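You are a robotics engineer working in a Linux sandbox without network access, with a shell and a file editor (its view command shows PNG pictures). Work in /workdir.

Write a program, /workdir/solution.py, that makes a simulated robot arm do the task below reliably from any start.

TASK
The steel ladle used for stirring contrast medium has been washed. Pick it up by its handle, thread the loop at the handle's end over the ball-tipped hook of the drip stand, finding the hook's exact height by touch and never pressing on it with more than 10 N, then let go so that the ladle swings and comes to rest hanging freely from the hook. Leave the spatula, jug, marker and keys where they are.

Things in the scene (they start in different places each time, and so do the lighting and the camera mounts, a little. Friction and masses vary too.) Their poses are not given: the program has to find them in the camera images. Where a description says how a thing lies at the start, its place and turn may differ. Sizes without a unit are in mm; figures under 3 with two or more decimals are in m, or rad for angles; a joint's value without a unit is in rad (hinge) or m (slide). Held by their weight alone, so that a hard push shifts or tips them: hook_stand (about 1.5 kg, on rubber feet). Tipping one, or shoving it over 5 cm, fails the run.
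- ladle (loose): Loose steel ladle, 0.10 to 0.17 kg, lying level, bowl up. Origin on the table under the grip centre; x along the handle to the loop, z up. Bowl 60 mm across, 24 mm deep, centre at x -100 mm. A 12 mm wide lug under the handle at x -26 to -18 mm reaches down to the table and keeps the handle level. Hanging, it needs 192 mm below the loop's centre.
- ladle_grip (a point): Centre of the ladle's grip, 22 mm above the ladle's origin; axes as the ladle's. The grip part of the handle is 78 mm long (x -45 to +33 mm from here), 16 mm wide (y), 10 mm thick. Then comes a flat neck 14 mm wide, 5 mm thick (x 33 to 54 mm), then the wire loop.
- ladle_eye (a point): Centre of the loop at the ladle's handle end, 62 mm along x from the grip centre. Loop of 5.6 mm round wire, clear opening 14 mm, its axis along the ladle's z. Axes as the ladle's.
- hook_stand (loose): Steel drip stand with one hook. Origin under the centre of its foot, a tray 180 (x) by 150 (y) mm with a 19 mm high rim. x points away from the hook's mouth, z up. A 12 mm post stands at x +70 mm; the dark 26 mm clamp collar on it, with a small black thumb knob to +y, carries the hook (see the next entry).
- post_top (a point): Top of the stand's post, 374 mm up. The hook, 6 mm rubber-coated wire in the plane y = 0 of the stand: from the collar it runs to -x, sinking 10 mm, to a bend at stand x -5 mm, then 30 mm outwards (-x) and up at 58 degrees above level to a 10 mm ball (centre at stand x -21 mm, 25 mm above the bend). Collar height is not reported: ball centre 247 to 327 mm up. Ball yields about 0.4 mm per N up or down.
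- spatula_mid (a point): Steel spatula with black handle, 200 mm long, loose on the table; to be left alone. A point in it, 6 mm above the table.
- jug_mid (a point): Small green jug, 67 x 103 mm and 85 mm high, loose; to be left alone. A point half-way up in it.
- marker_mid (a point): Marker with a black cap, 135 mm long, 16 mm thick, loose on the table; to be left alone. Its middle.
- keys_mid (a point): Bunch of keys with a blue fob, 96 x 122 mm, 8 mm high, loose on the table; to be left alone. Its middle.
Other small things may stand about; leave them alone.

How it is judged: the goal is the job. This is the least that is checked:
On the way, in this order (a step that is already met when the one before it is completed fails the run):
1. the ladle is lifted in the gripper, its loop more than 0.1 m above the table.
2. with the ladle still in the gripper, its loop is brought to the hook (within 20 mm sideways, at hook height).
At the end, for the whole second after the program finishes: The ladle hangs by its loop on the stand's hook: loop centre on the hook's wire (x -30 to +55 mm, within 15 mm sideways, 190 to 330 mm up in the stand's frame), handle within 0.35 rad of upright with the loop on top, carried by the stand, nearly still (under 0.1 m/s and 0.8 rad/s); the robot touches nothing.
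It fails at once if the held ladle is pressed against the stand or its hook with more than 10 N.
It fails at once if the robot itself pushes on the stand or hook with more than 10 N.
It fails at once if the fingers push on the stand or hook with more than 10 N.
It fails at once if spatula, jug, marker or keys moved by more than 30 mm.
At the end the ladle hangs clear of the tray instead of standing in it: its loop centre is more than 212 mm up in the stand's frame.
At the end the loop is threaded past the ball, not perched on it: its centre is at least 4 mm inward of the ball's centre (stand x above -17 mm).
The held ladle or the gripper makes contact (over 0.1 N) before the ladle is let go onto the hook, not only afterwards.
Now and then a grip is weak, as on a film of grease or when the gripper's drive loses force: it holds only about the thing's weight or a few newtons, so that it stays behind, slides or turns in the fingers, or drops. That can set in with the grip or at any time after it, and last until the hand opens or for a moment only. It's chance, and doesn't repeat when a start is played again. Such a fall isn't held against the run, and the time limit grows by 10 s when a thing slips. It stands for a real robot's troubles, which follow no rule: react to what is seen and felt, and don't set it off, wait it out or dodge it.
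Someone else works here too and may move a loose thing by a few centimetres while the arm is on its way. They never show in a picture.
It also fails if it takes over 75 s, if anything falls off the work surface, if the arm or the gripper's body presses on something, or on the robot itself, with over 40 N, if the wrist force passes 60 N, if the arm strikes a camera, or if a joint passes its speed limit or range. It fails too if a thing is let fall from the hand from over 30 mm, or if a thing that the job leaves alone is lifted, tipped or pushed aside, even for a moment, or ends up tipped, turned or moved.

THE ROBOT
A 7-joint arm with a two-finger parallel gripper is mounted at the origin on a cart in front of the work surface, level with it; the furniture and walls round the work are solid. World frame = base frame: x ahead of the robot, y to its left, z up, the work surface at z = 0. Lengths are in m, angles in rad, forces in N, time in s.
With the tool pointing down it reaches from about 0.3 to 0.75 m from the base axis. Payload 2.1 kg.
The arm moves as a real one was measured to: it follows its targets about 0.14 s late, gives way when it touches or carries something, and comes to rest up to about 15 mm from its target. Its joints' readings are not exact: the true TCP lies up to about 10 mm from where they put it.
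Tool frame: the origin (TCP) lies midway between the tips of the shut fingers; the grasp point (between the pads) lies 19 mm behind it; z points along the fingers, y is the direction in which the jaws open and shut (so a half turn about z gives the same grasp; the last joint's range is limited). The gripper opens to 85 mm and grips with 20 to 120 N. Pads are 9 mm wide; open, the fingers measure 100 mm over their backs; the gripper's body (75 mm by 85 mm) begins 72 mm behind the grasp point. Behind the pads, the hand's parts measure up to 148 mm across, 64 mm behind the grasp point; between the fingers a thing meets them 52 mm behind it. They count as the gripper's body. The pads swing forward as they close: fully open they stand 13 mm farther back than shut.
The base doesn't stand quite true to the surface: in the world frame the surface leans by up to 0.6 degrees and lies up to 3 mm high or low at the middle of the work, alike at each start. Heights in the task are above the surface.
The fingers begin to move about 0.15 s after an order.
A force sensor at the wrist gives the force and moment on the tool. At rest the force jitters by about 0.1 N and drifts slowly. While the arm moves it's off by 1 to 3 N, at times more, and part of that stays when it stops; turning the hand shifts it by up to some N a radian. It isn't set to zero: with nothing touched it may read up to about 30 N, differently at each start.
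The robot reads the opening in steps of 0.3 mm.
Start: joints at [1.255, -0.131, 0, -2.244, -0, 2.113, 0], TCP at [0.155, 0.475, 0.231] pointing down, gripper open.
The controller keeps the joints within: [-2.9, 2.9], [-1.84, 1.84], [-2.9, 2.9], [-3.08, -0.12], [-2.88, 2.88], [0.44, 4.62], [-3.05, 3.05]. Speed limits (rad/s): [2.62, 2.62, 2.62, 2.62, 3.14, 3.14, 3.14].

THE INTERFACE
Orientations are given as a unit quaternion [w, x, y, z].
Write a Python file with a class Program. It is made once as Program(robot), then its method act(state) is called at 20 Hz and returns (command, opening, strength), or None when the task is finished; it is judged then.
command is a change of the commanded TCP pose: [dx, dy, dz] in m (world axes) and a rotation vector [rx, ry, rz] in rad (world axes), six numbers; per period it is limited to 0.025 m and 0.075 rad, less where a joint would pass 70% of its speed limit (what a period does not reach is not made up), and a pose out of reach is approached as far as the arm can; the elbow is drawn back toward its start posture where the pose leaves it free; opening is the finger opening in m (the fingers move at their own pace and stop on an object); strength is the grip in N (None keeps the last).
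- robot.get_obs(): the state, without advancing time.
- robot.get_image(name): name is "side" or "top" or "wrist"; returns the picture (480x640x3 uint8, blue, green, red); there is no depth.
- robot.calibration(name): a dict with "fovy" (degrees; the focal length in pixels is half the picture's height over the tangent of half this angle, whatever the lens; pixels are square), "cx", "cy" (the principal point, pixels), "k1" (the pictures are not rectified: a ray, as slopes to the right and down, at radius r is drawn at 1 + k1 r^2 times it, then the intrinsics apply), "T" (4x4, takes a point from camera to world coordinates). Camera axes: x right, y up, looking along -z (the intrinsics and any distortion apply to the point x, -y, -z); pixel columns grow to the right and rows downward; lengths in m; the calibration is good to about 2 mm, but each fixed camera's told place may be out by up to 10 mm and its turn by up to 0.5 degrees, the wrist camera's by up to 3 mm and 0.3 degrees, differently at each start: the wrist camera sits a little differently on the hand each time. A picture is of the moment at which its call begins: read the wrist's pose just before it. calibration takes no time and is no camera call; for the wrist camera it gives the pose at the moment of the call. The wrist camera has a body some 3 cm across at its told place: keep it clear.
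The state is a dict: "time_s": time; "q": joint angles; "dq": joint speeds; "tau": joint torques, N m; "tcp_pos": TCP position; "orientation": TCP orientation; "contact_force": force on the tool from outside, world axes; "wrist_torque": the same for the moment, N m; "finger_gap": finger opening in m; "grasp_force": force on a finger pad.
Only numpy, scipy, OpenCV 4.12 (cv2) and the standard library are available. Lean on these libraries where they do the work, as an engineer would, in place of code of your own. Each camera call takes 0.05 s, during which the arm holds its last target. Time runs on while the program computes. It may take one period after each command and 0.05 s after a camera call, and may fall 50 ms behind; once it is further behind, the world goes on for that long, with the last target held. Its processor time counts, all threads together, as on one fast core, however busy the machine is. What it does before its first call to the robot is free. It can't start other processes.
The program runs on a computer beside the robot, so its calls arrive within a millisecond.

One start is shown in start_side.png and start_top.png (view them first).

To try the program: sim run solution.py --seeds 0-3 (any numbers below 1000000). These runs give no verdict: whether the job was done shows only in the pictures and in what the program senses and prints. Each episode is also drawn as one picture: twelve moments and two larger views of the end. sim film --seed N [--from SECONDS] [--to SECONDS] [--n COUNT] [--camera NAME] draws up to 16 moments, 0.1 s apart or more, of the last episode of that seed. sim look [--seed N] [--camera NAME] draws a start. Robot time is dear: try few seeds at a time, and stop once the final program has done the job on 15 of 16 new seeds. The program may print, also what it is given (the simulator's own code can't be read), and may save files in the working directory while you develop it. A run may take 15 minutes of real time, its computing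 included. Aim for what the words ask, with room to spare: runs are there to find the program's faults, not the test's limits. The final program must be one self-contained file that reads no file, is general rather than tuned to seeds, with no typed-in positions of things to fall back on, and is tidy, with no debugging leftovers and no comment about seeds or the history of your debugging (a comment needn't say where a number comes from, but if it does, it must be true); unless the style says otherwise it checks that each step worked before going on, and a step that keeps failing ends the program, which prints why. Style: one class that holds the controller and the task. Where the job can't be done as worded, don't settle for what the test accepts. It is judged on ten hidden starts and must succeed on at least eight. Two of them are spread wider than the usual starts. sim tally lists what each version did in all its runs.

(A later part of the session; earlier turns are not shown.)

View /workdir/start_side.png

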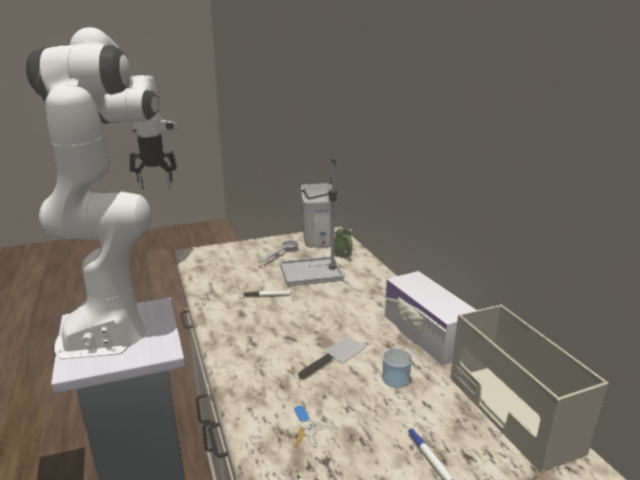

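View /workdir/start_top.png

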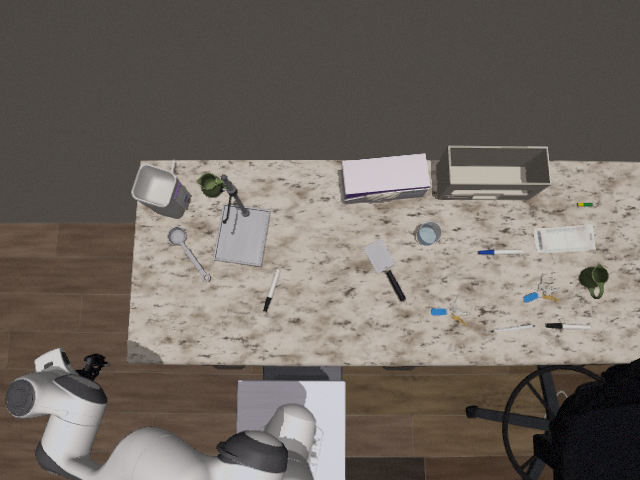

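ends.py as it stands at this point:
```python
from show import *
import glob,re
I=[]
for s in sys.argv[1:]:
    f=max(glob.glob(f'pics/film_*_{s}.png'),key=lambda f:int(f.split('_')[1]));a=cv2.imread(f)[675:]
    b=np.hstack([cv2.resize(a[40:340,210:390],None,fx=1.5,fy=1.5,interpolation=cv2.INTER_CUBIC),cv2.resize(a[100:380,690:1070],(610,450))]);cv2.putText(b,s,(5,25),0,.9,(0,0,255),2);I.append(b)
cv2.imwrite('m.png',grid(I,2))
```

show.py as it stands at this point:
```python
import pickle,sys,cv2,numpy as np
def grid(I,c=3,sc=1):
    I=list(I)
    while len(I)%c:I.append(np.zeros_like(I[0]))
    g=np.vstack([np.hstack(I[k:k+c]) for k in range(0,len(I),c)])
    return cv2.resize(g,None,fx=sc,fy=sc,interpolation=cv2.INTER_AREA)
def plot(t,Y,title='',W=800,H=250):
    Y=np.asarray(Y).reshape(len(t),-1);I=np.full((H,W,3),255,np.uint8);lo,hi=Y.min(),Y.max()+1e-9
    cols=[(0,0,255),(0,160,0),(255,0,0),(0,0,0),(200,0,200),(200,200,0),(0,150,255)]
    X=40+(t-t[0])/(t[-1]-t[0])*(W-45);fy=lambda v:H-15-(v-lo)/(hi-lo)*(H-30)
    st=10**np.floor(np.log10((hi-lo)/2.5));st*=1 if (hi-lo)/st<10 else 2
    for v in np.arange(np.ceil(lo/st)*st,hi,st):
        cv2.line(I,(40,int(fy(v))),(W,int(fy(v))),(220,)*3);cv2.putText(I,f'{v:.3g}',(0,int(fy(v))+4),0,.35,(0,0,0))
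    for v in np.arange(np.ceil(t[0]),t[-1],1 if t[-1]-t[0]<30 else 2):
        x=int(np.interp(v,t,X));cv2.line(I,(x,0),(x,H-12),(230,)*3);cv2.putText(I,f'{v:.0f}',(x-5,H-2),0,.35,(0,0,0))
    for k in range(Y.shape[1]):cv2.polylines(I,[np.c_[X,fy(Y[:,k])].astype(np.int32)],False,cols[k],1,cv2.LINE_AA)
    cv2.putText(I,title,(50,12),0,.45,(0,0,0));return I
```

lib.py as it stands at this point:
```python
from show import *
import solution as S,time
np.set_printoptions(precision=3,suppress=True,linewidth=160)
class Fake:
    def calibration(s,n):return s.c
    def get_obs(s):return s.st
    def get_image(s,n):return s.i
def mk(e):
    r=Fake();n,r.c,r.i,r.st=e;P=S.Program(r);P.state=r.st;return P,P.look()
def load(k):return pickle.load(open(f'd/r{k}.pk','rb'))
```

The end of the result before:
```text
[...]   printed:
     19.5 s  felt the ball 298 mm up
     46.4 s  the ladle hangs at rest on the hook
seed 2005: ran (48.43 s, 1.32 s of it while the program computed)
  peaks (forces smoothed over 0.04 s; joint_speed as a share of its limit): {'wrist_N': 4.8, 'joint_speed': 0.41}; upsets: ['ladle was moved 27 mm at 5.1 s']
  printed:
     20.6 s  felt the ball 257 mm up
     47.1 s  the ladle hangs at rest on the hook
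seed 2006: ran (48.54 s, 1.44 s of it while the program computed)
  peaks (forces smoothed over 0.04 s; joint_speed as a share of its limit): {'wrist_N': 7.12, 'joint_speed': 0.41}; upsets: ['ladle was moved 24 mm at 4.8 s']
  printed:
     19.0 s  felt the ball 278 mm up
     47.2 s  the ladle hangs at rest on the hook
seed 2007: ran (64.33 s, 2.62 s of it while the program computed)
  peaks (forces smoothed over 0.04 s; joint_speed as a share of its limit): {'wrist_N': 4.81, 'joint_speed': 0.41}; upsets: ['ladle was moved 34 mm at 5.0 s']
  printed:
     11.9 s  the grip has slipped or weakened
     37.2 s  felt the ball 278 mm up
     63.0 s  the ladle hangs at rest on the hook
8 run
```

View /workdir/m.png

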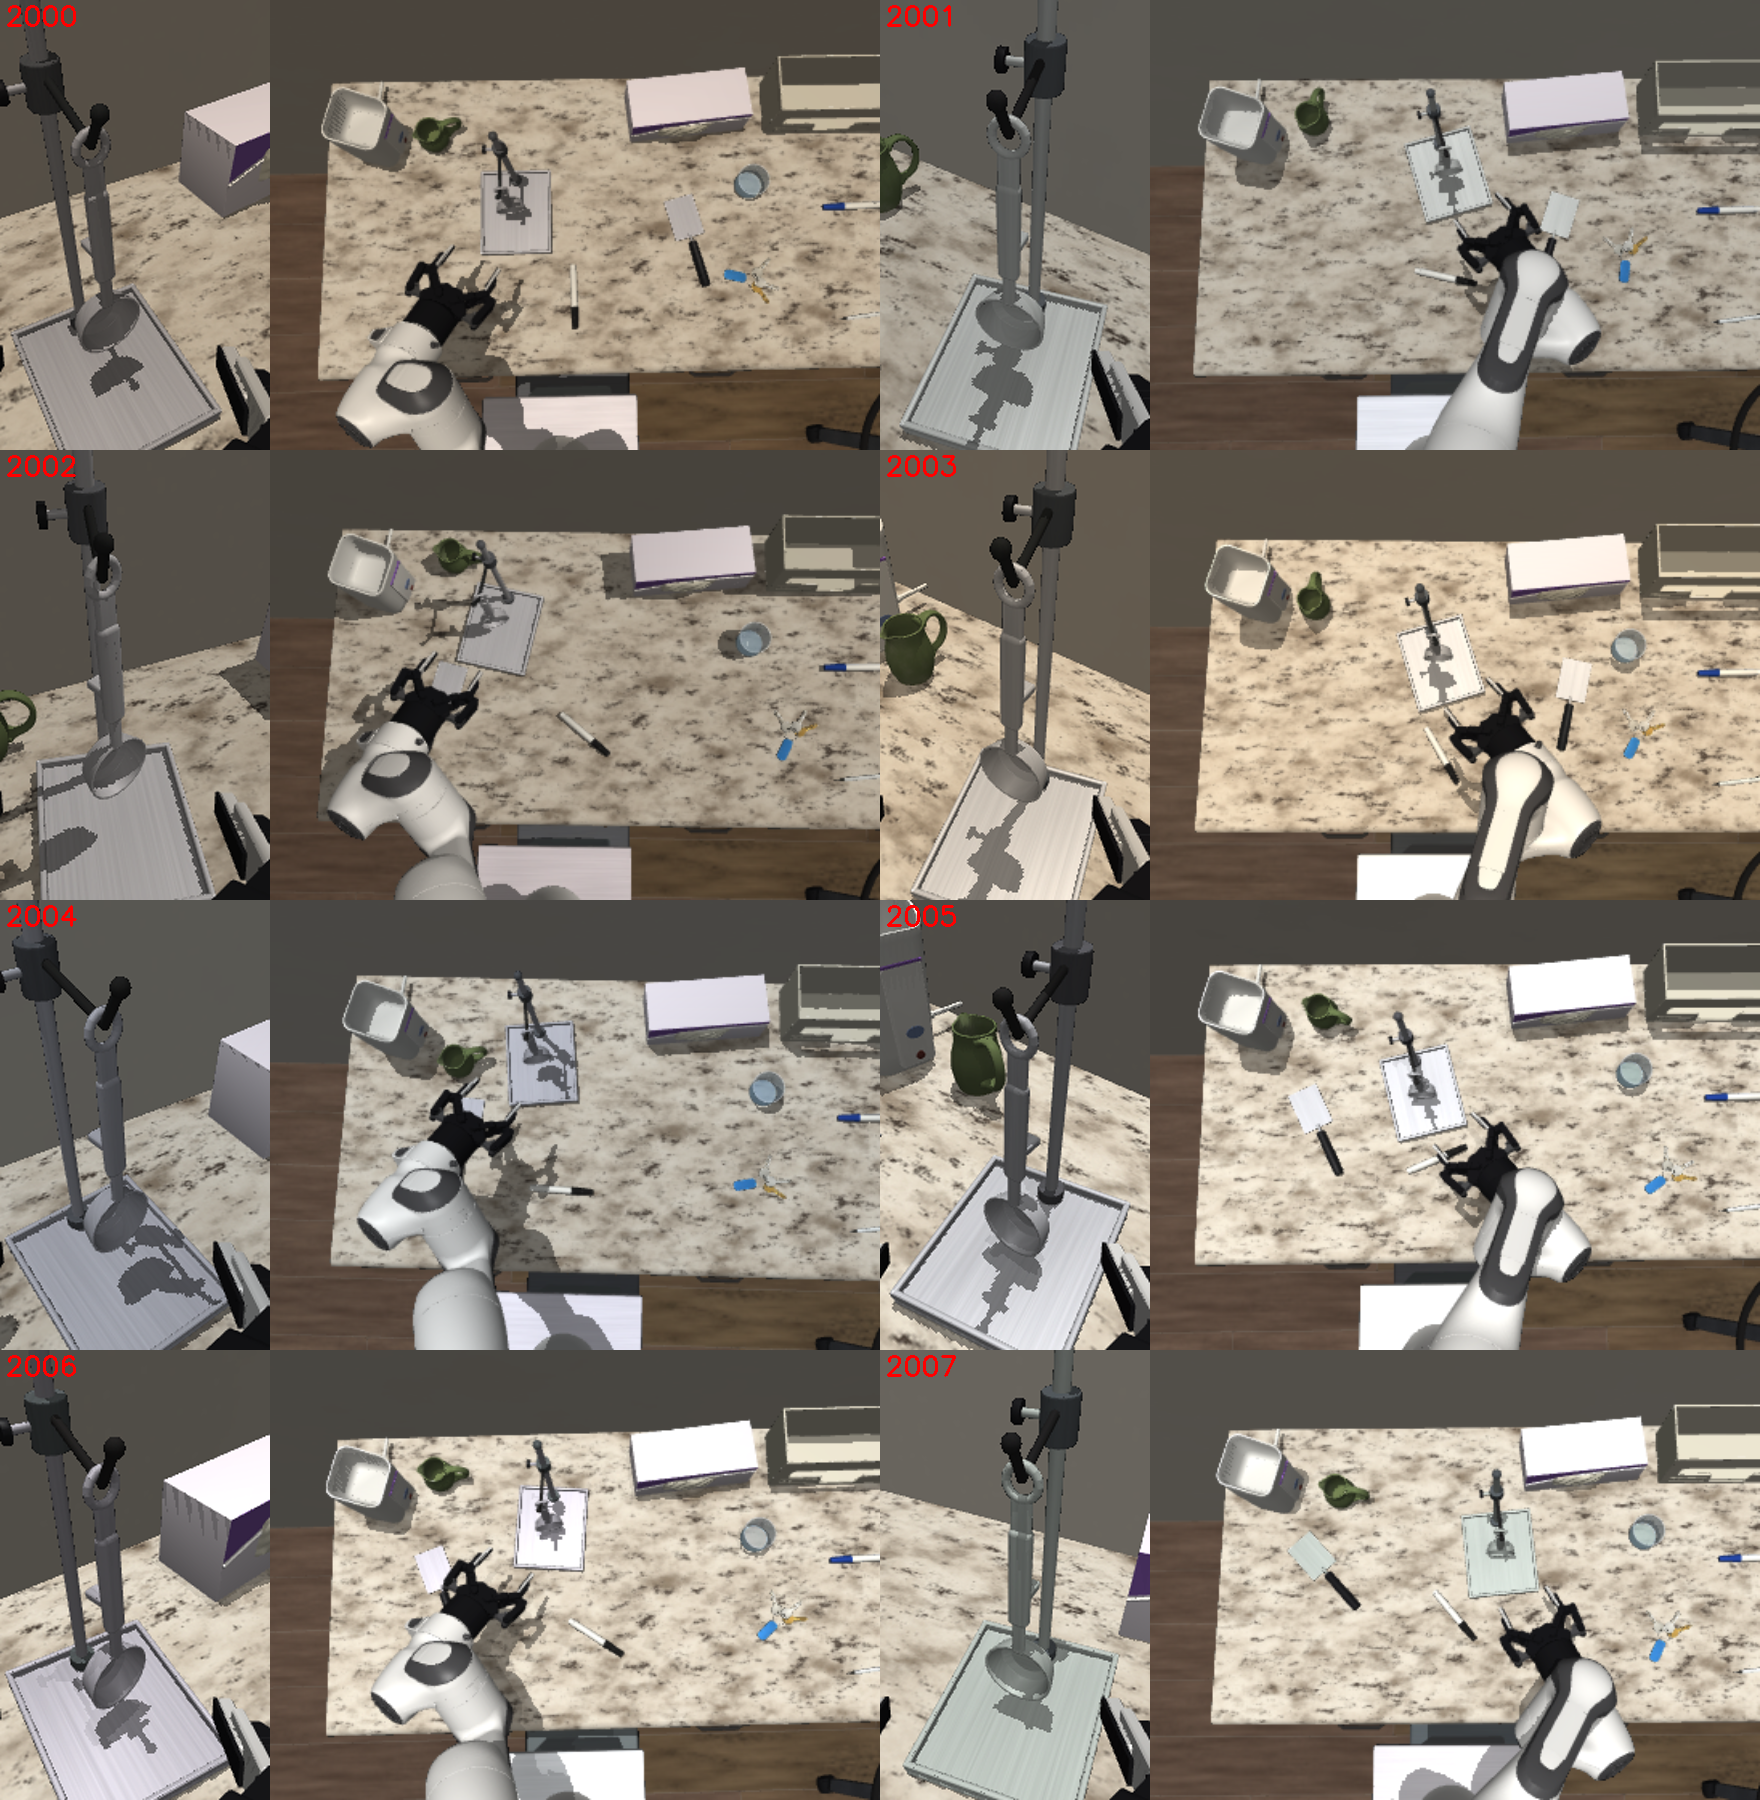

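```bash
cd /workdir; sim film --seed 2007 --from 9 --to 15 --n 12 --camera wrist; sim run solution.py --seeds 2008-2015 | grep -v drawn; python3 ends.py $(seq 2008 2015); ls pics/part*
```

View /workdir/m.png

```text
picture: /workdir/pics/part_1_2007.png
seed 2008: ran (55.8 s, 1.7 s of it while the program computed)
  peaks (forces smoothed over 0.04 s; joint_speed as a share of its limit): {'wrist_N': 5.14, 'joint_speed': 0.32}
  printed:
     10.2 s  the grip did not hold
     28.3 s  felt the ball 273 mm up
     54.5 s  the ladle hangs at rest on the hook
seed 2009: ran (54.59 s, 1.49 s of it while the program computed)
  peaks (forces smoothed over 0.04 s; joint_speed as a share of its limit): {'wrist_N': 6.82, 'joint_speed': 0.35}; upsets: ['ladle was moved 31 mm at 5.5 s']
  printed:
     23.4 s  felt the ball 280 mm up
     53.2 s  the ladle hangs at rest on the hook
seed 2010: ran (52.08 s, 1.53 s of it while the program computed)
  peaks (forces smoothed over 0.04 s; joint_speed as a share of its limit): {'wrist_N': 6.84, 'joint_speed': 0.43}
  printed:
     21.1 s  felt the ball 323 mm up
     50.7 s  the ladle hangs at rest on the hook
seed 2011: ran (46.44 s, 1.44 s of it while the program computed)
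  peaks (forces smoothed over 0.04 s; joint_speed as a share of its limit): {'wrist_N': 4.04, 'joint_speed': 0.4}; upsets: ['ladle was moved 30 mm at 4.2 s']
  printed:
     18.8 s  felt the ball 306 mm up
     45.1 s  the ladle hangs at rest on the hook
seed 2012: ran (53.13 s, 1.73 s of it while the program computed)
  peaks (forces smoothed over 0.04 s; joint_speed as a share of its limit): {'wrist_N': 3.92, 'joint_speed': 0.43}
  printed:
     22.4 s  felt the ball 324 mm up
     51.8 s  the ladle hangs at rest on the hook
seed 2013: ran (44.63 s, 1.43 s of it while the program computed)
  peaks (forces smoothed over 0.04 s; joint_speed as a share of its limit): {'wrist_N': 4.06, 'joint_speed': 0.52}; upsets: ['ladle was moved 24 mm at 4.7 s']
  printed:
     19.3 s  felt the ball 322 mm up
     43.3 s  the ladle hangs at rest on the hook
seed 2014: ran (48.19 s, 1.44 s of it while the program computed)
  peaks (forces smoothed over 0.04 s; joint_speed as a share of its limit): {'wrist_N': 3.21, 'joint_speed': 0.43}; upsets: ['ladle was moved 28 mm at 3.9 s']
  printed:
     19.6 s  felt the ball 315 mm up
     46.8 s  the ladle hangs at rest on the hook
seed 2015: ran (47.08 s, 1.77 s of it while the program computed)
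  peaks (forces smoothed over 0.04 s; joint_speed as a share of its limit): {'wrist_N': 6.05, 'joint_speed': 0.47}; upsets: ['ladle was moved 31 mm at 5.1 s']
  printed:
     19.6 s  felt the ball 269 mm up
     45.7 s  the ladle hangs at rest on the hook
8 run
pics/part_0_0.png
pics/part_1_2007.png
```

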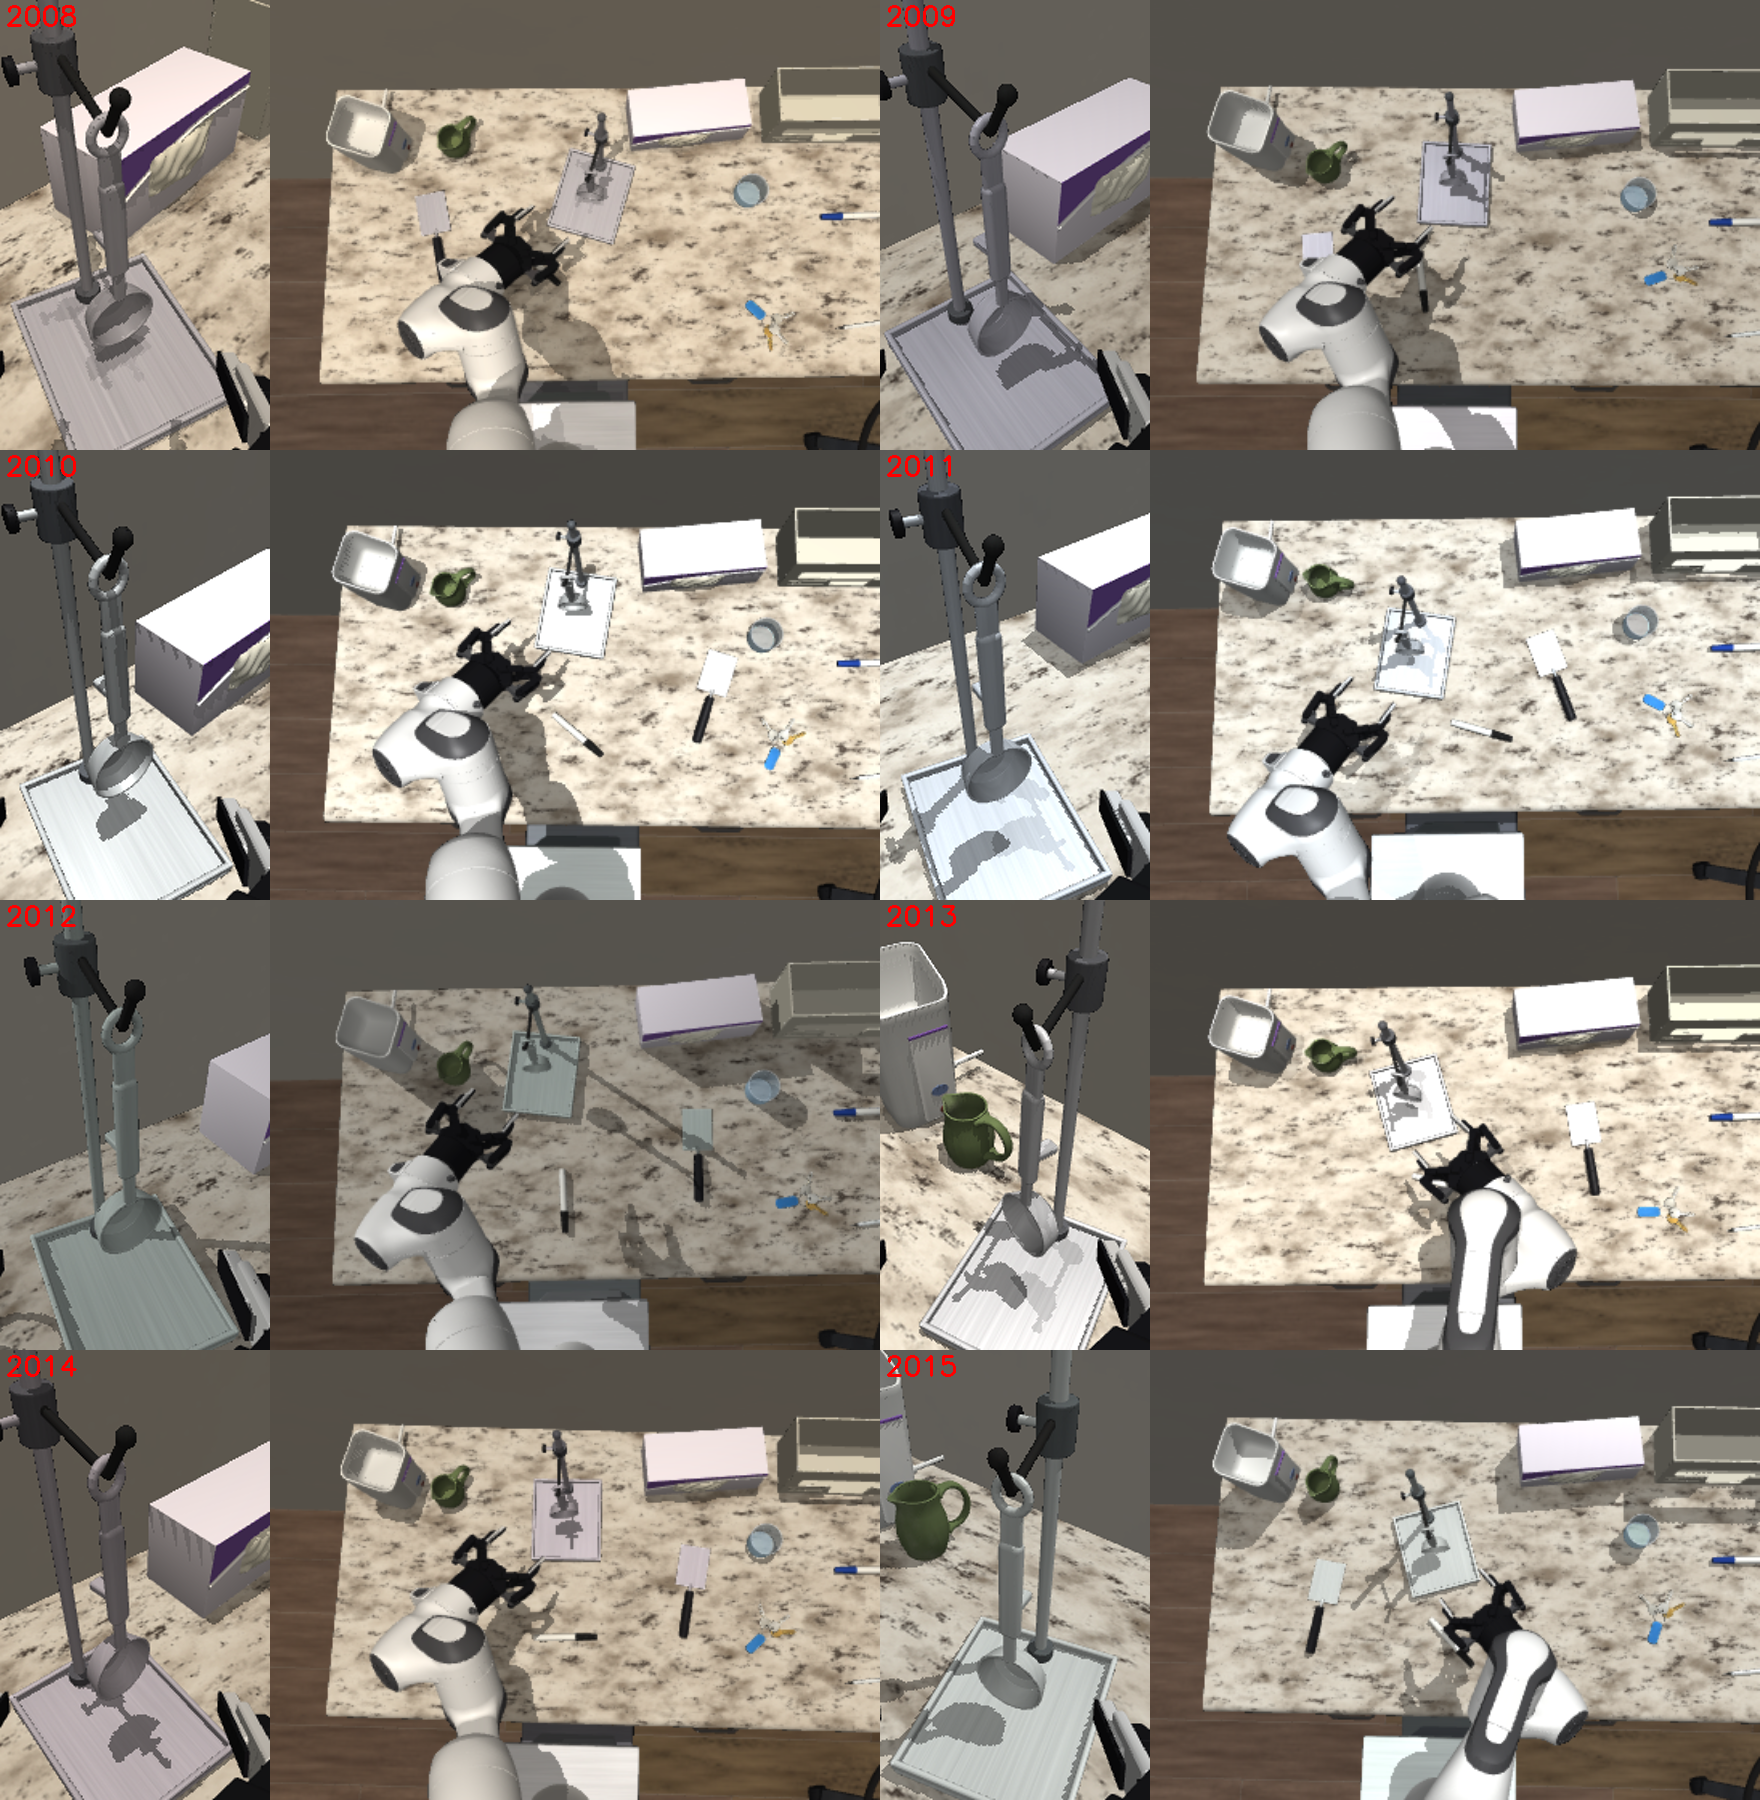

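View /workdir/pics/part_1_2007.png

```bash
cd /workdir; cat > cmp.py <<'E'
from show import *
import glob
from scipy.optimize import minimize
I=[]
for s in range(2000,2016):
    import subprocess
    f=subprocess.run(['sim','look','--seed',str(s),'--camera','top'],capture_output=True,text=True).stdout.split()[-1]
    a=cv2.resize(cv2.imread(f),(600,450),interpolation=cv2.INTER_AREA);b=cv2.imread(glob.glob(f'pics/film_*_{s}.png')[-1])[675:,600:]
    a,b=(cv2.cvtColor(x,cv2.COLOR_BGR2GRAY) for x in (a,b))
    g=cv2.SIFT_create();(ka,da),(kb,db)=g.detectAndCompute(a,None),g.detectAndCompute(b,None)
    m=cv2.BFMatcher(crossCheck=True).match(da,db)
    H,_=cv2.findHomography(np.float32([ka[x.queryIdx].pt for x in m]),np.float32([kb[x.trainIdx].pt for x in m]),cv2.RANSAC,2)
    a=cv2.warpPerspective(a,H,(600,450));a,b=(cv2.equalizeHist(x[130:350,110:470]) for x in (a,b))
    I.append(np.dstack([a,a,b]))
cv2.imwrite('m.png',grid(I,4,1.3))
E
python3 cmp.py; sim tally | tail -8; python3 -m pyflakes solution.py 2>&1 | head -3; grep -n -i -e seed -e note -e debug -e 'open(' solution.py; wc -l solution.py
```

View /workdir/m.png

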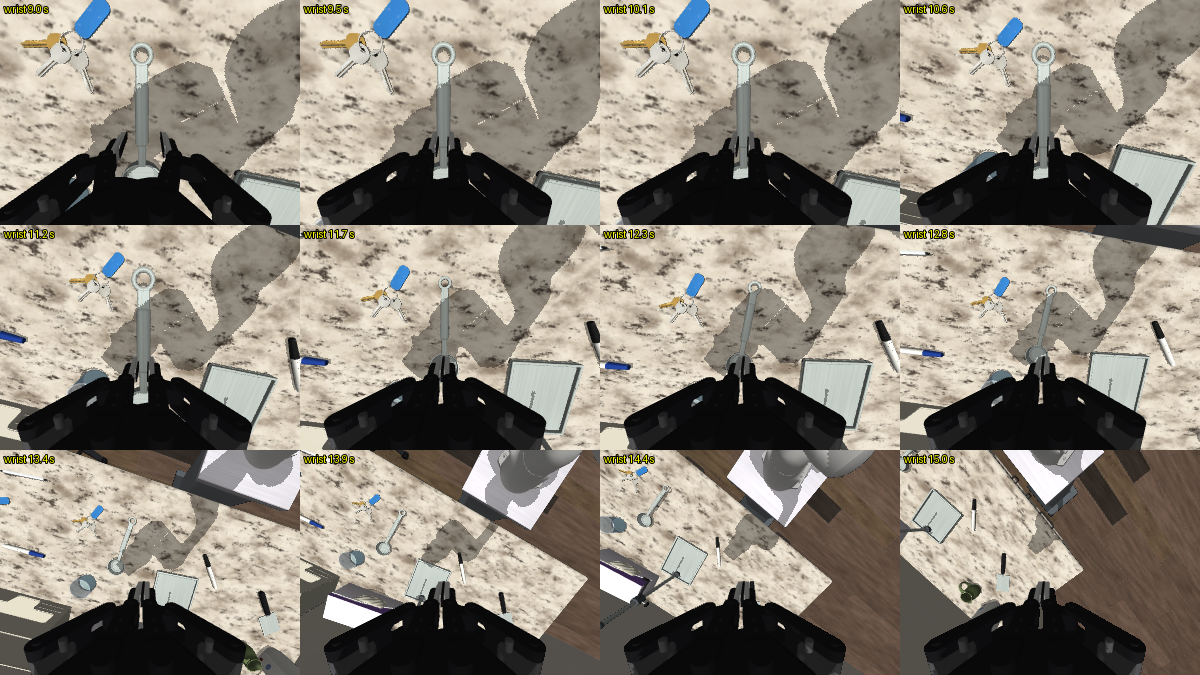

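```text
version 7, dev.py: 2 runs, on seeds 1-2; peak wrist force 5 N, highest fall 1 mm, largest shift of a thing to be left alone 0 mm
version 8, dev.py: 4 runs, on seeds 5-8; peak wrist force 5 N, highest fall 265 mm, largest shift of a thing to be left alone 8 mm
version 9, dev.py: 2 runs, on seeds 6-7; peak wrist force 10 N, highest fall 246 mm, largest shift of a thing to be left alone 71 mm
version 10, dev.py: 1 runs, on seeds 9; peak wrist force 6 N, highest fall 1 mm, largest shift of a thing to be left alone 0 mm
version 11, dev.py: 5 runs, on seeds 9-13; peak wrist force 6 N, highest fall 2 mm, largest shift of a thing to be left alone 0 mm
version 12, solution.py: 8 runs, on seeds 1000-1007; peak wrist force 22 N, highest fall 6 mm, largest shift of a thing to be left alone 0 mm
version 13, dev.py: 1 runs, on seeds 1001; peak wrist force 11 N, highest fall 1 mm, largest shift of a thing to be left alone 0 mm
version 14, solution.py as it stands: 16 runs, on seeds 2000-2015; peak wrist force 7 N, highest fall 63 mm, largest shift of a thing to be left alone 0 mm
823 solution.py
```

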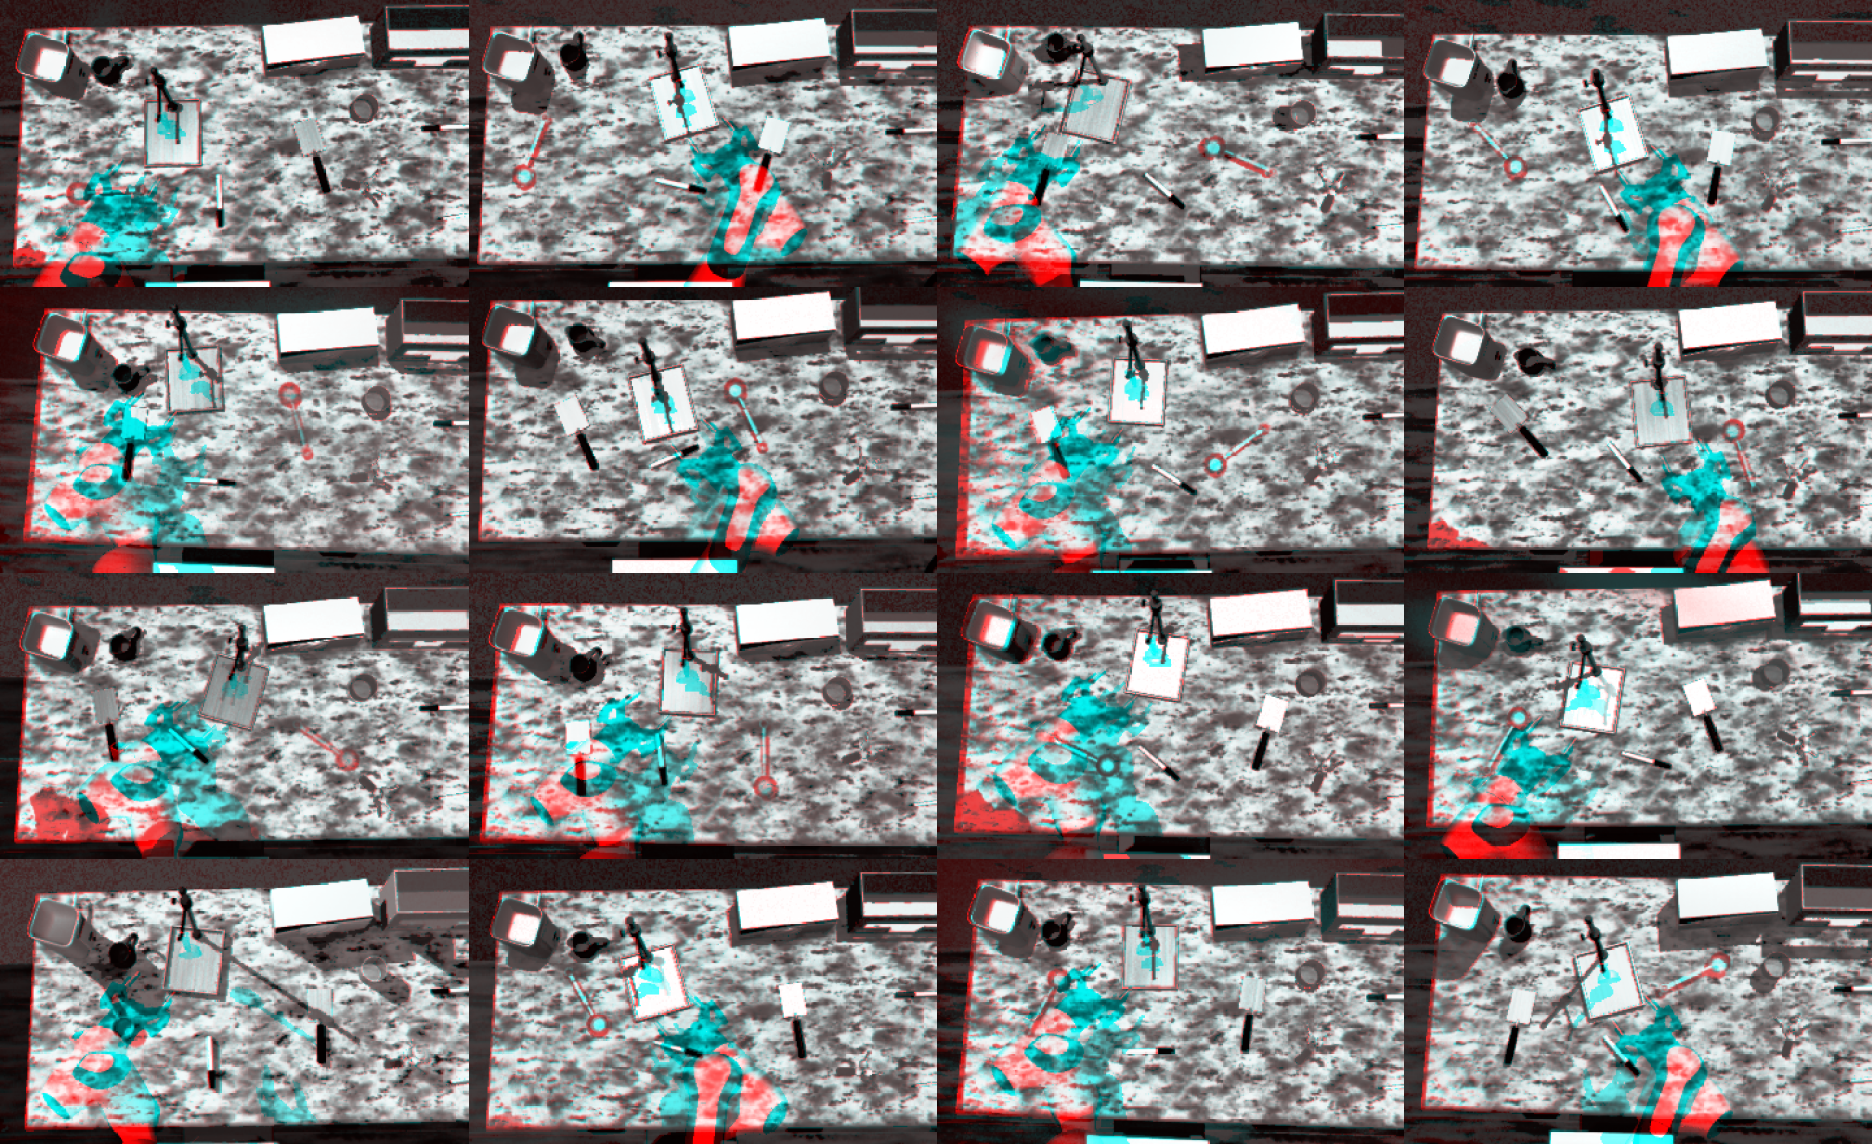

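```bash
cd /workdir; sim film --seed 7 --from 14 --to 30 --n 12 --camera wrist; sim tally | head -7
```

View /workdir/pics/part_2_7.png

```text
picture: /workdir/pics/part_2_7.png
versions 1-2: 4 runs
version 3, dev.py: 2 runs, on seeds 0-1; peak wrist force 1 N, highest fall 0 mm, largest shift of a thing to be left alone 0 mm
version 4, dev.py: 1 runs, on seeds 0; peak wrist force 5 N, highest fall 0 mm, largest shift of a thing to be left alone 0 mm
version 5, dev.py: 4 runs, on seeds 1-4; peak wrist force 9 N, highest fall 0 mm, largest shift of a thing to be left alone 0 mm
version 6, dev.py: 3 runs, on seeds 1-3; peak wrist force 5 N, highest fall 1 mm, largest shift of a thing to be left alone 0 mm
version 7, dev.py: 2 runs, on seeds 1-2; peak wrist force 5 N, highest fall 1 mm, largest shift of a thing to be left alone 0 mm
version 8, dev.py: 4 runs, on seeds 5-8; peak wrist force 5 N, highest fall 265 mm, largest shift of a thing to be left alone 8 mm
```

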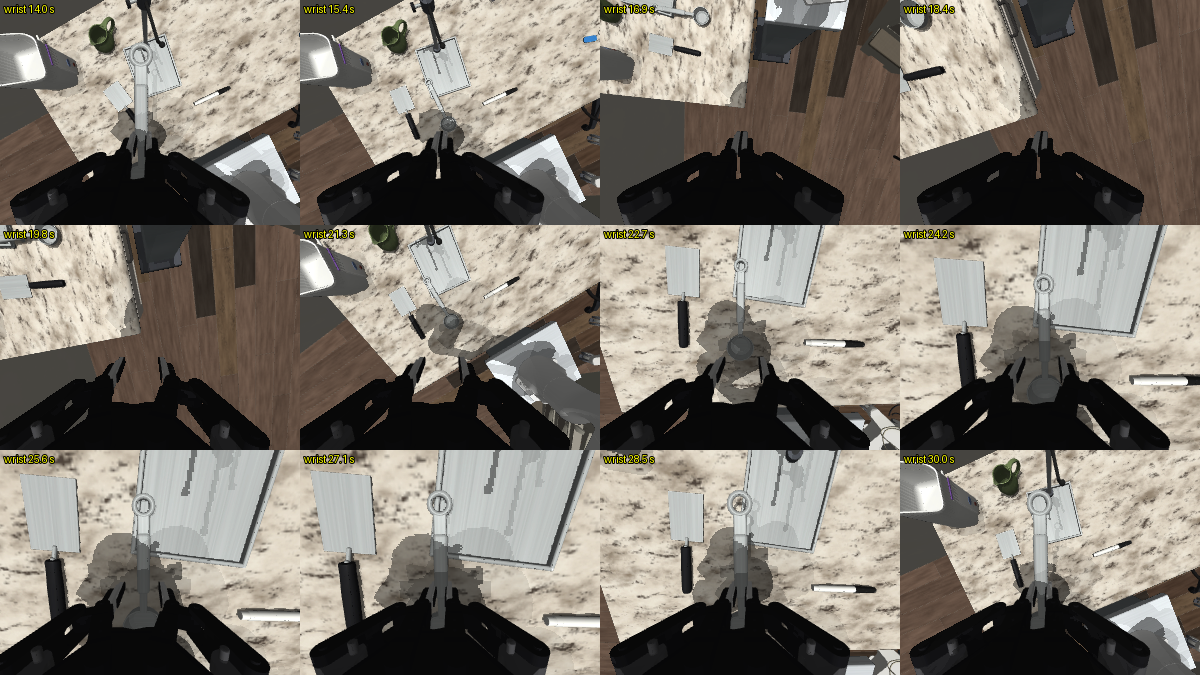

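```bash
cd /workdir; python3 -c "
from lib import *
log,im=load('671')
a,b=(cv2.resize(im[j][2][160:340,160:400],(640,480),interpolation=cv2.INTER_CUBIC) for j in (0,7))
e=cv2.imread('pics/film_22_6.png')[675:,600:];e=cv2.resize(cv2.resize(e,(640,480))[160:340,160:400],(640,480),interpolation=cv2.INTER_CUBIC)
cv2.imwrite('m.png',np.vstack([np.hstack([a,b,e]),np.hstack([im[j][2] for j in (5,6,12)])]))"; sim film --seed 7 --from 14.2 --to 15.3 --n 12 --camera wrist
```

View /workdir/m.png

View /workdir/pics/part_3_7.png

```text
picture: /workdir/pics/part_3_7.png
```

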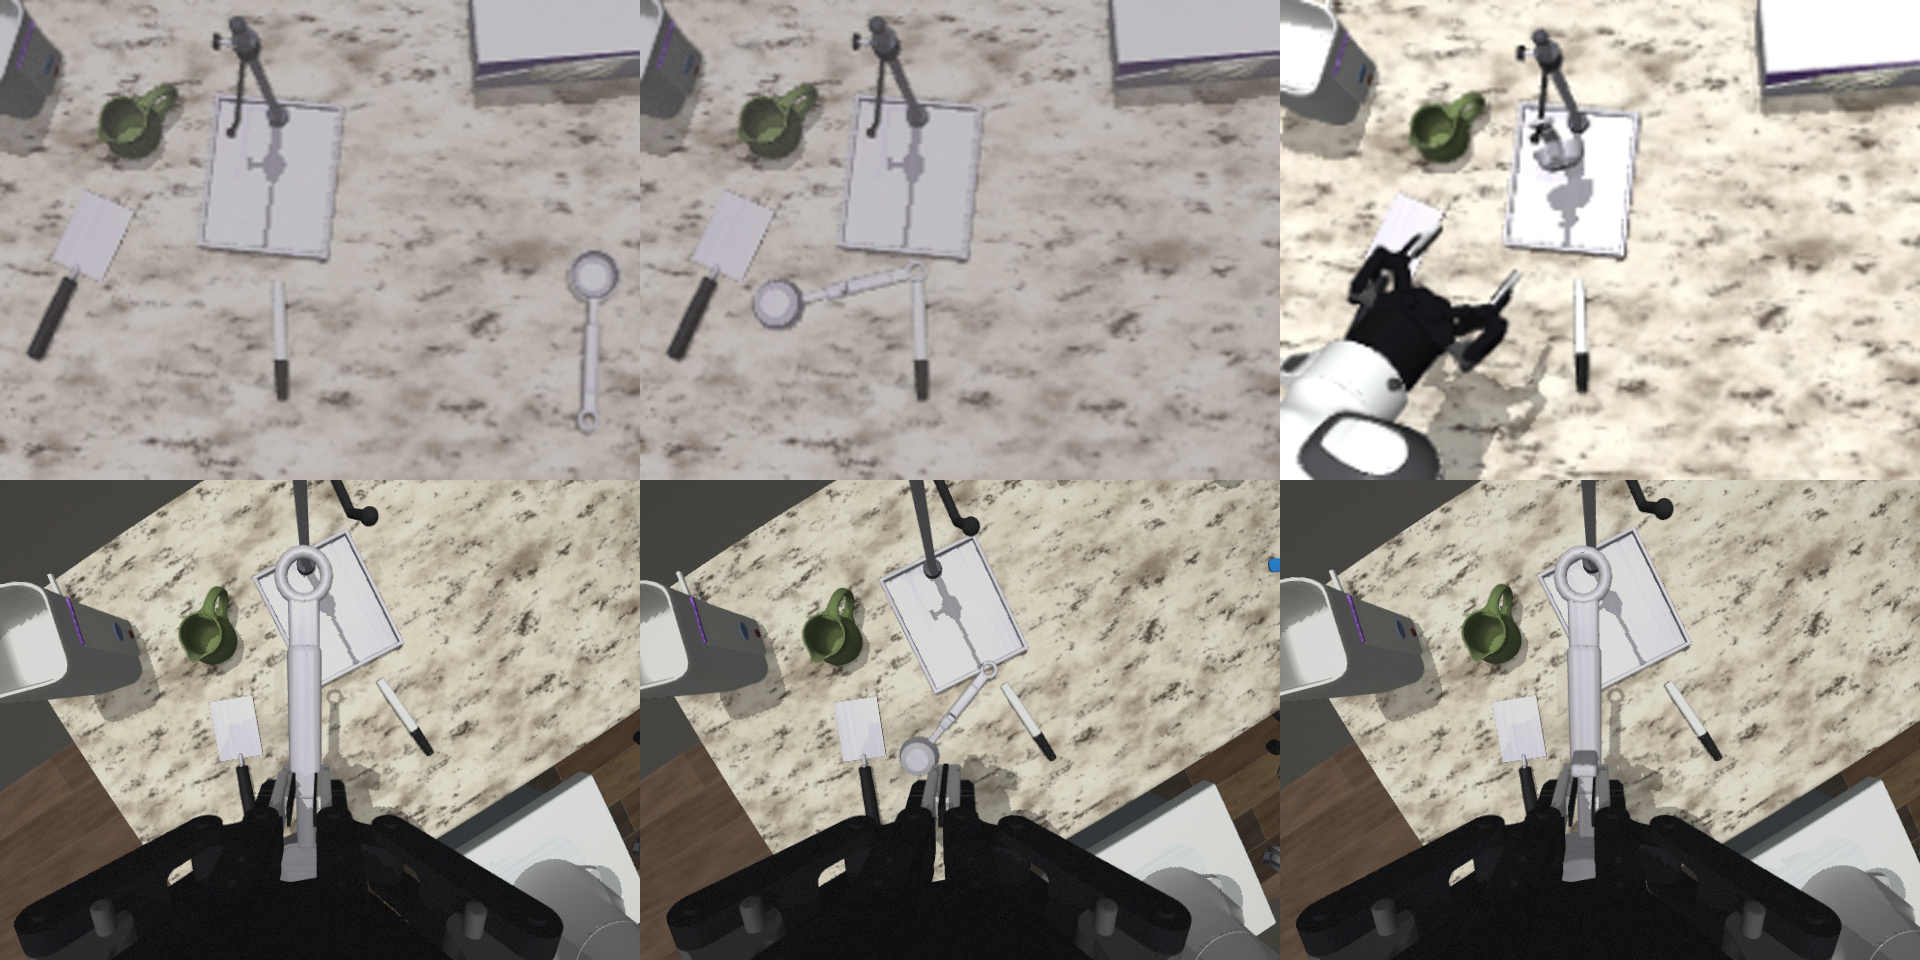

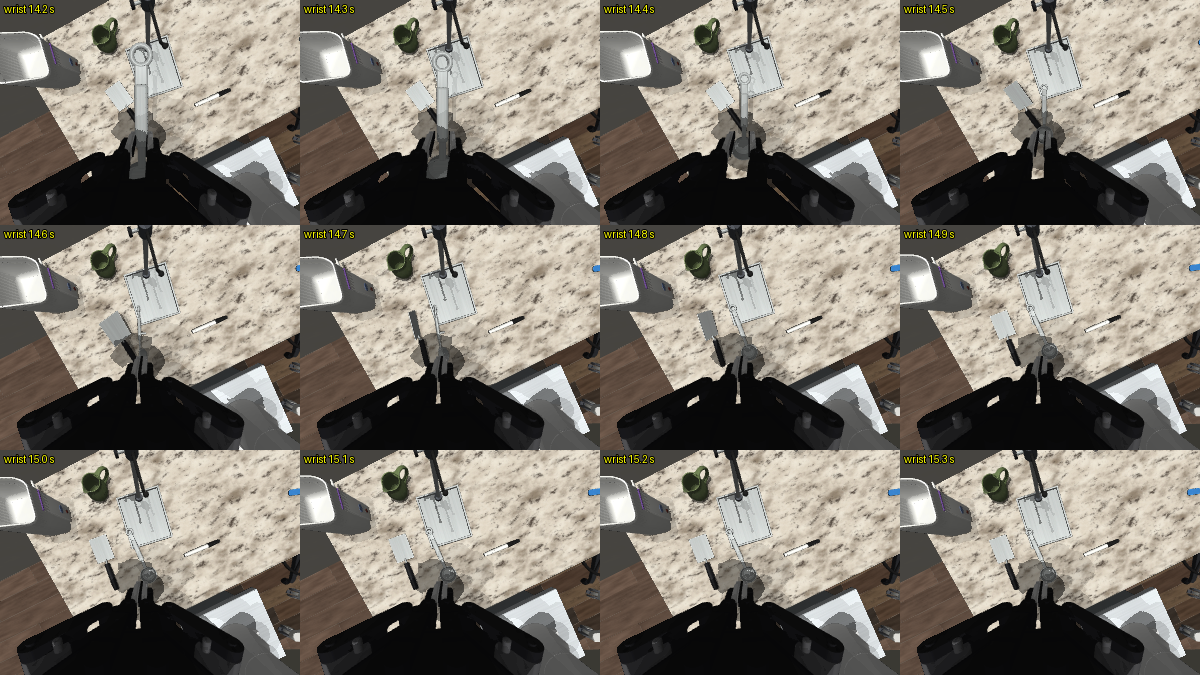

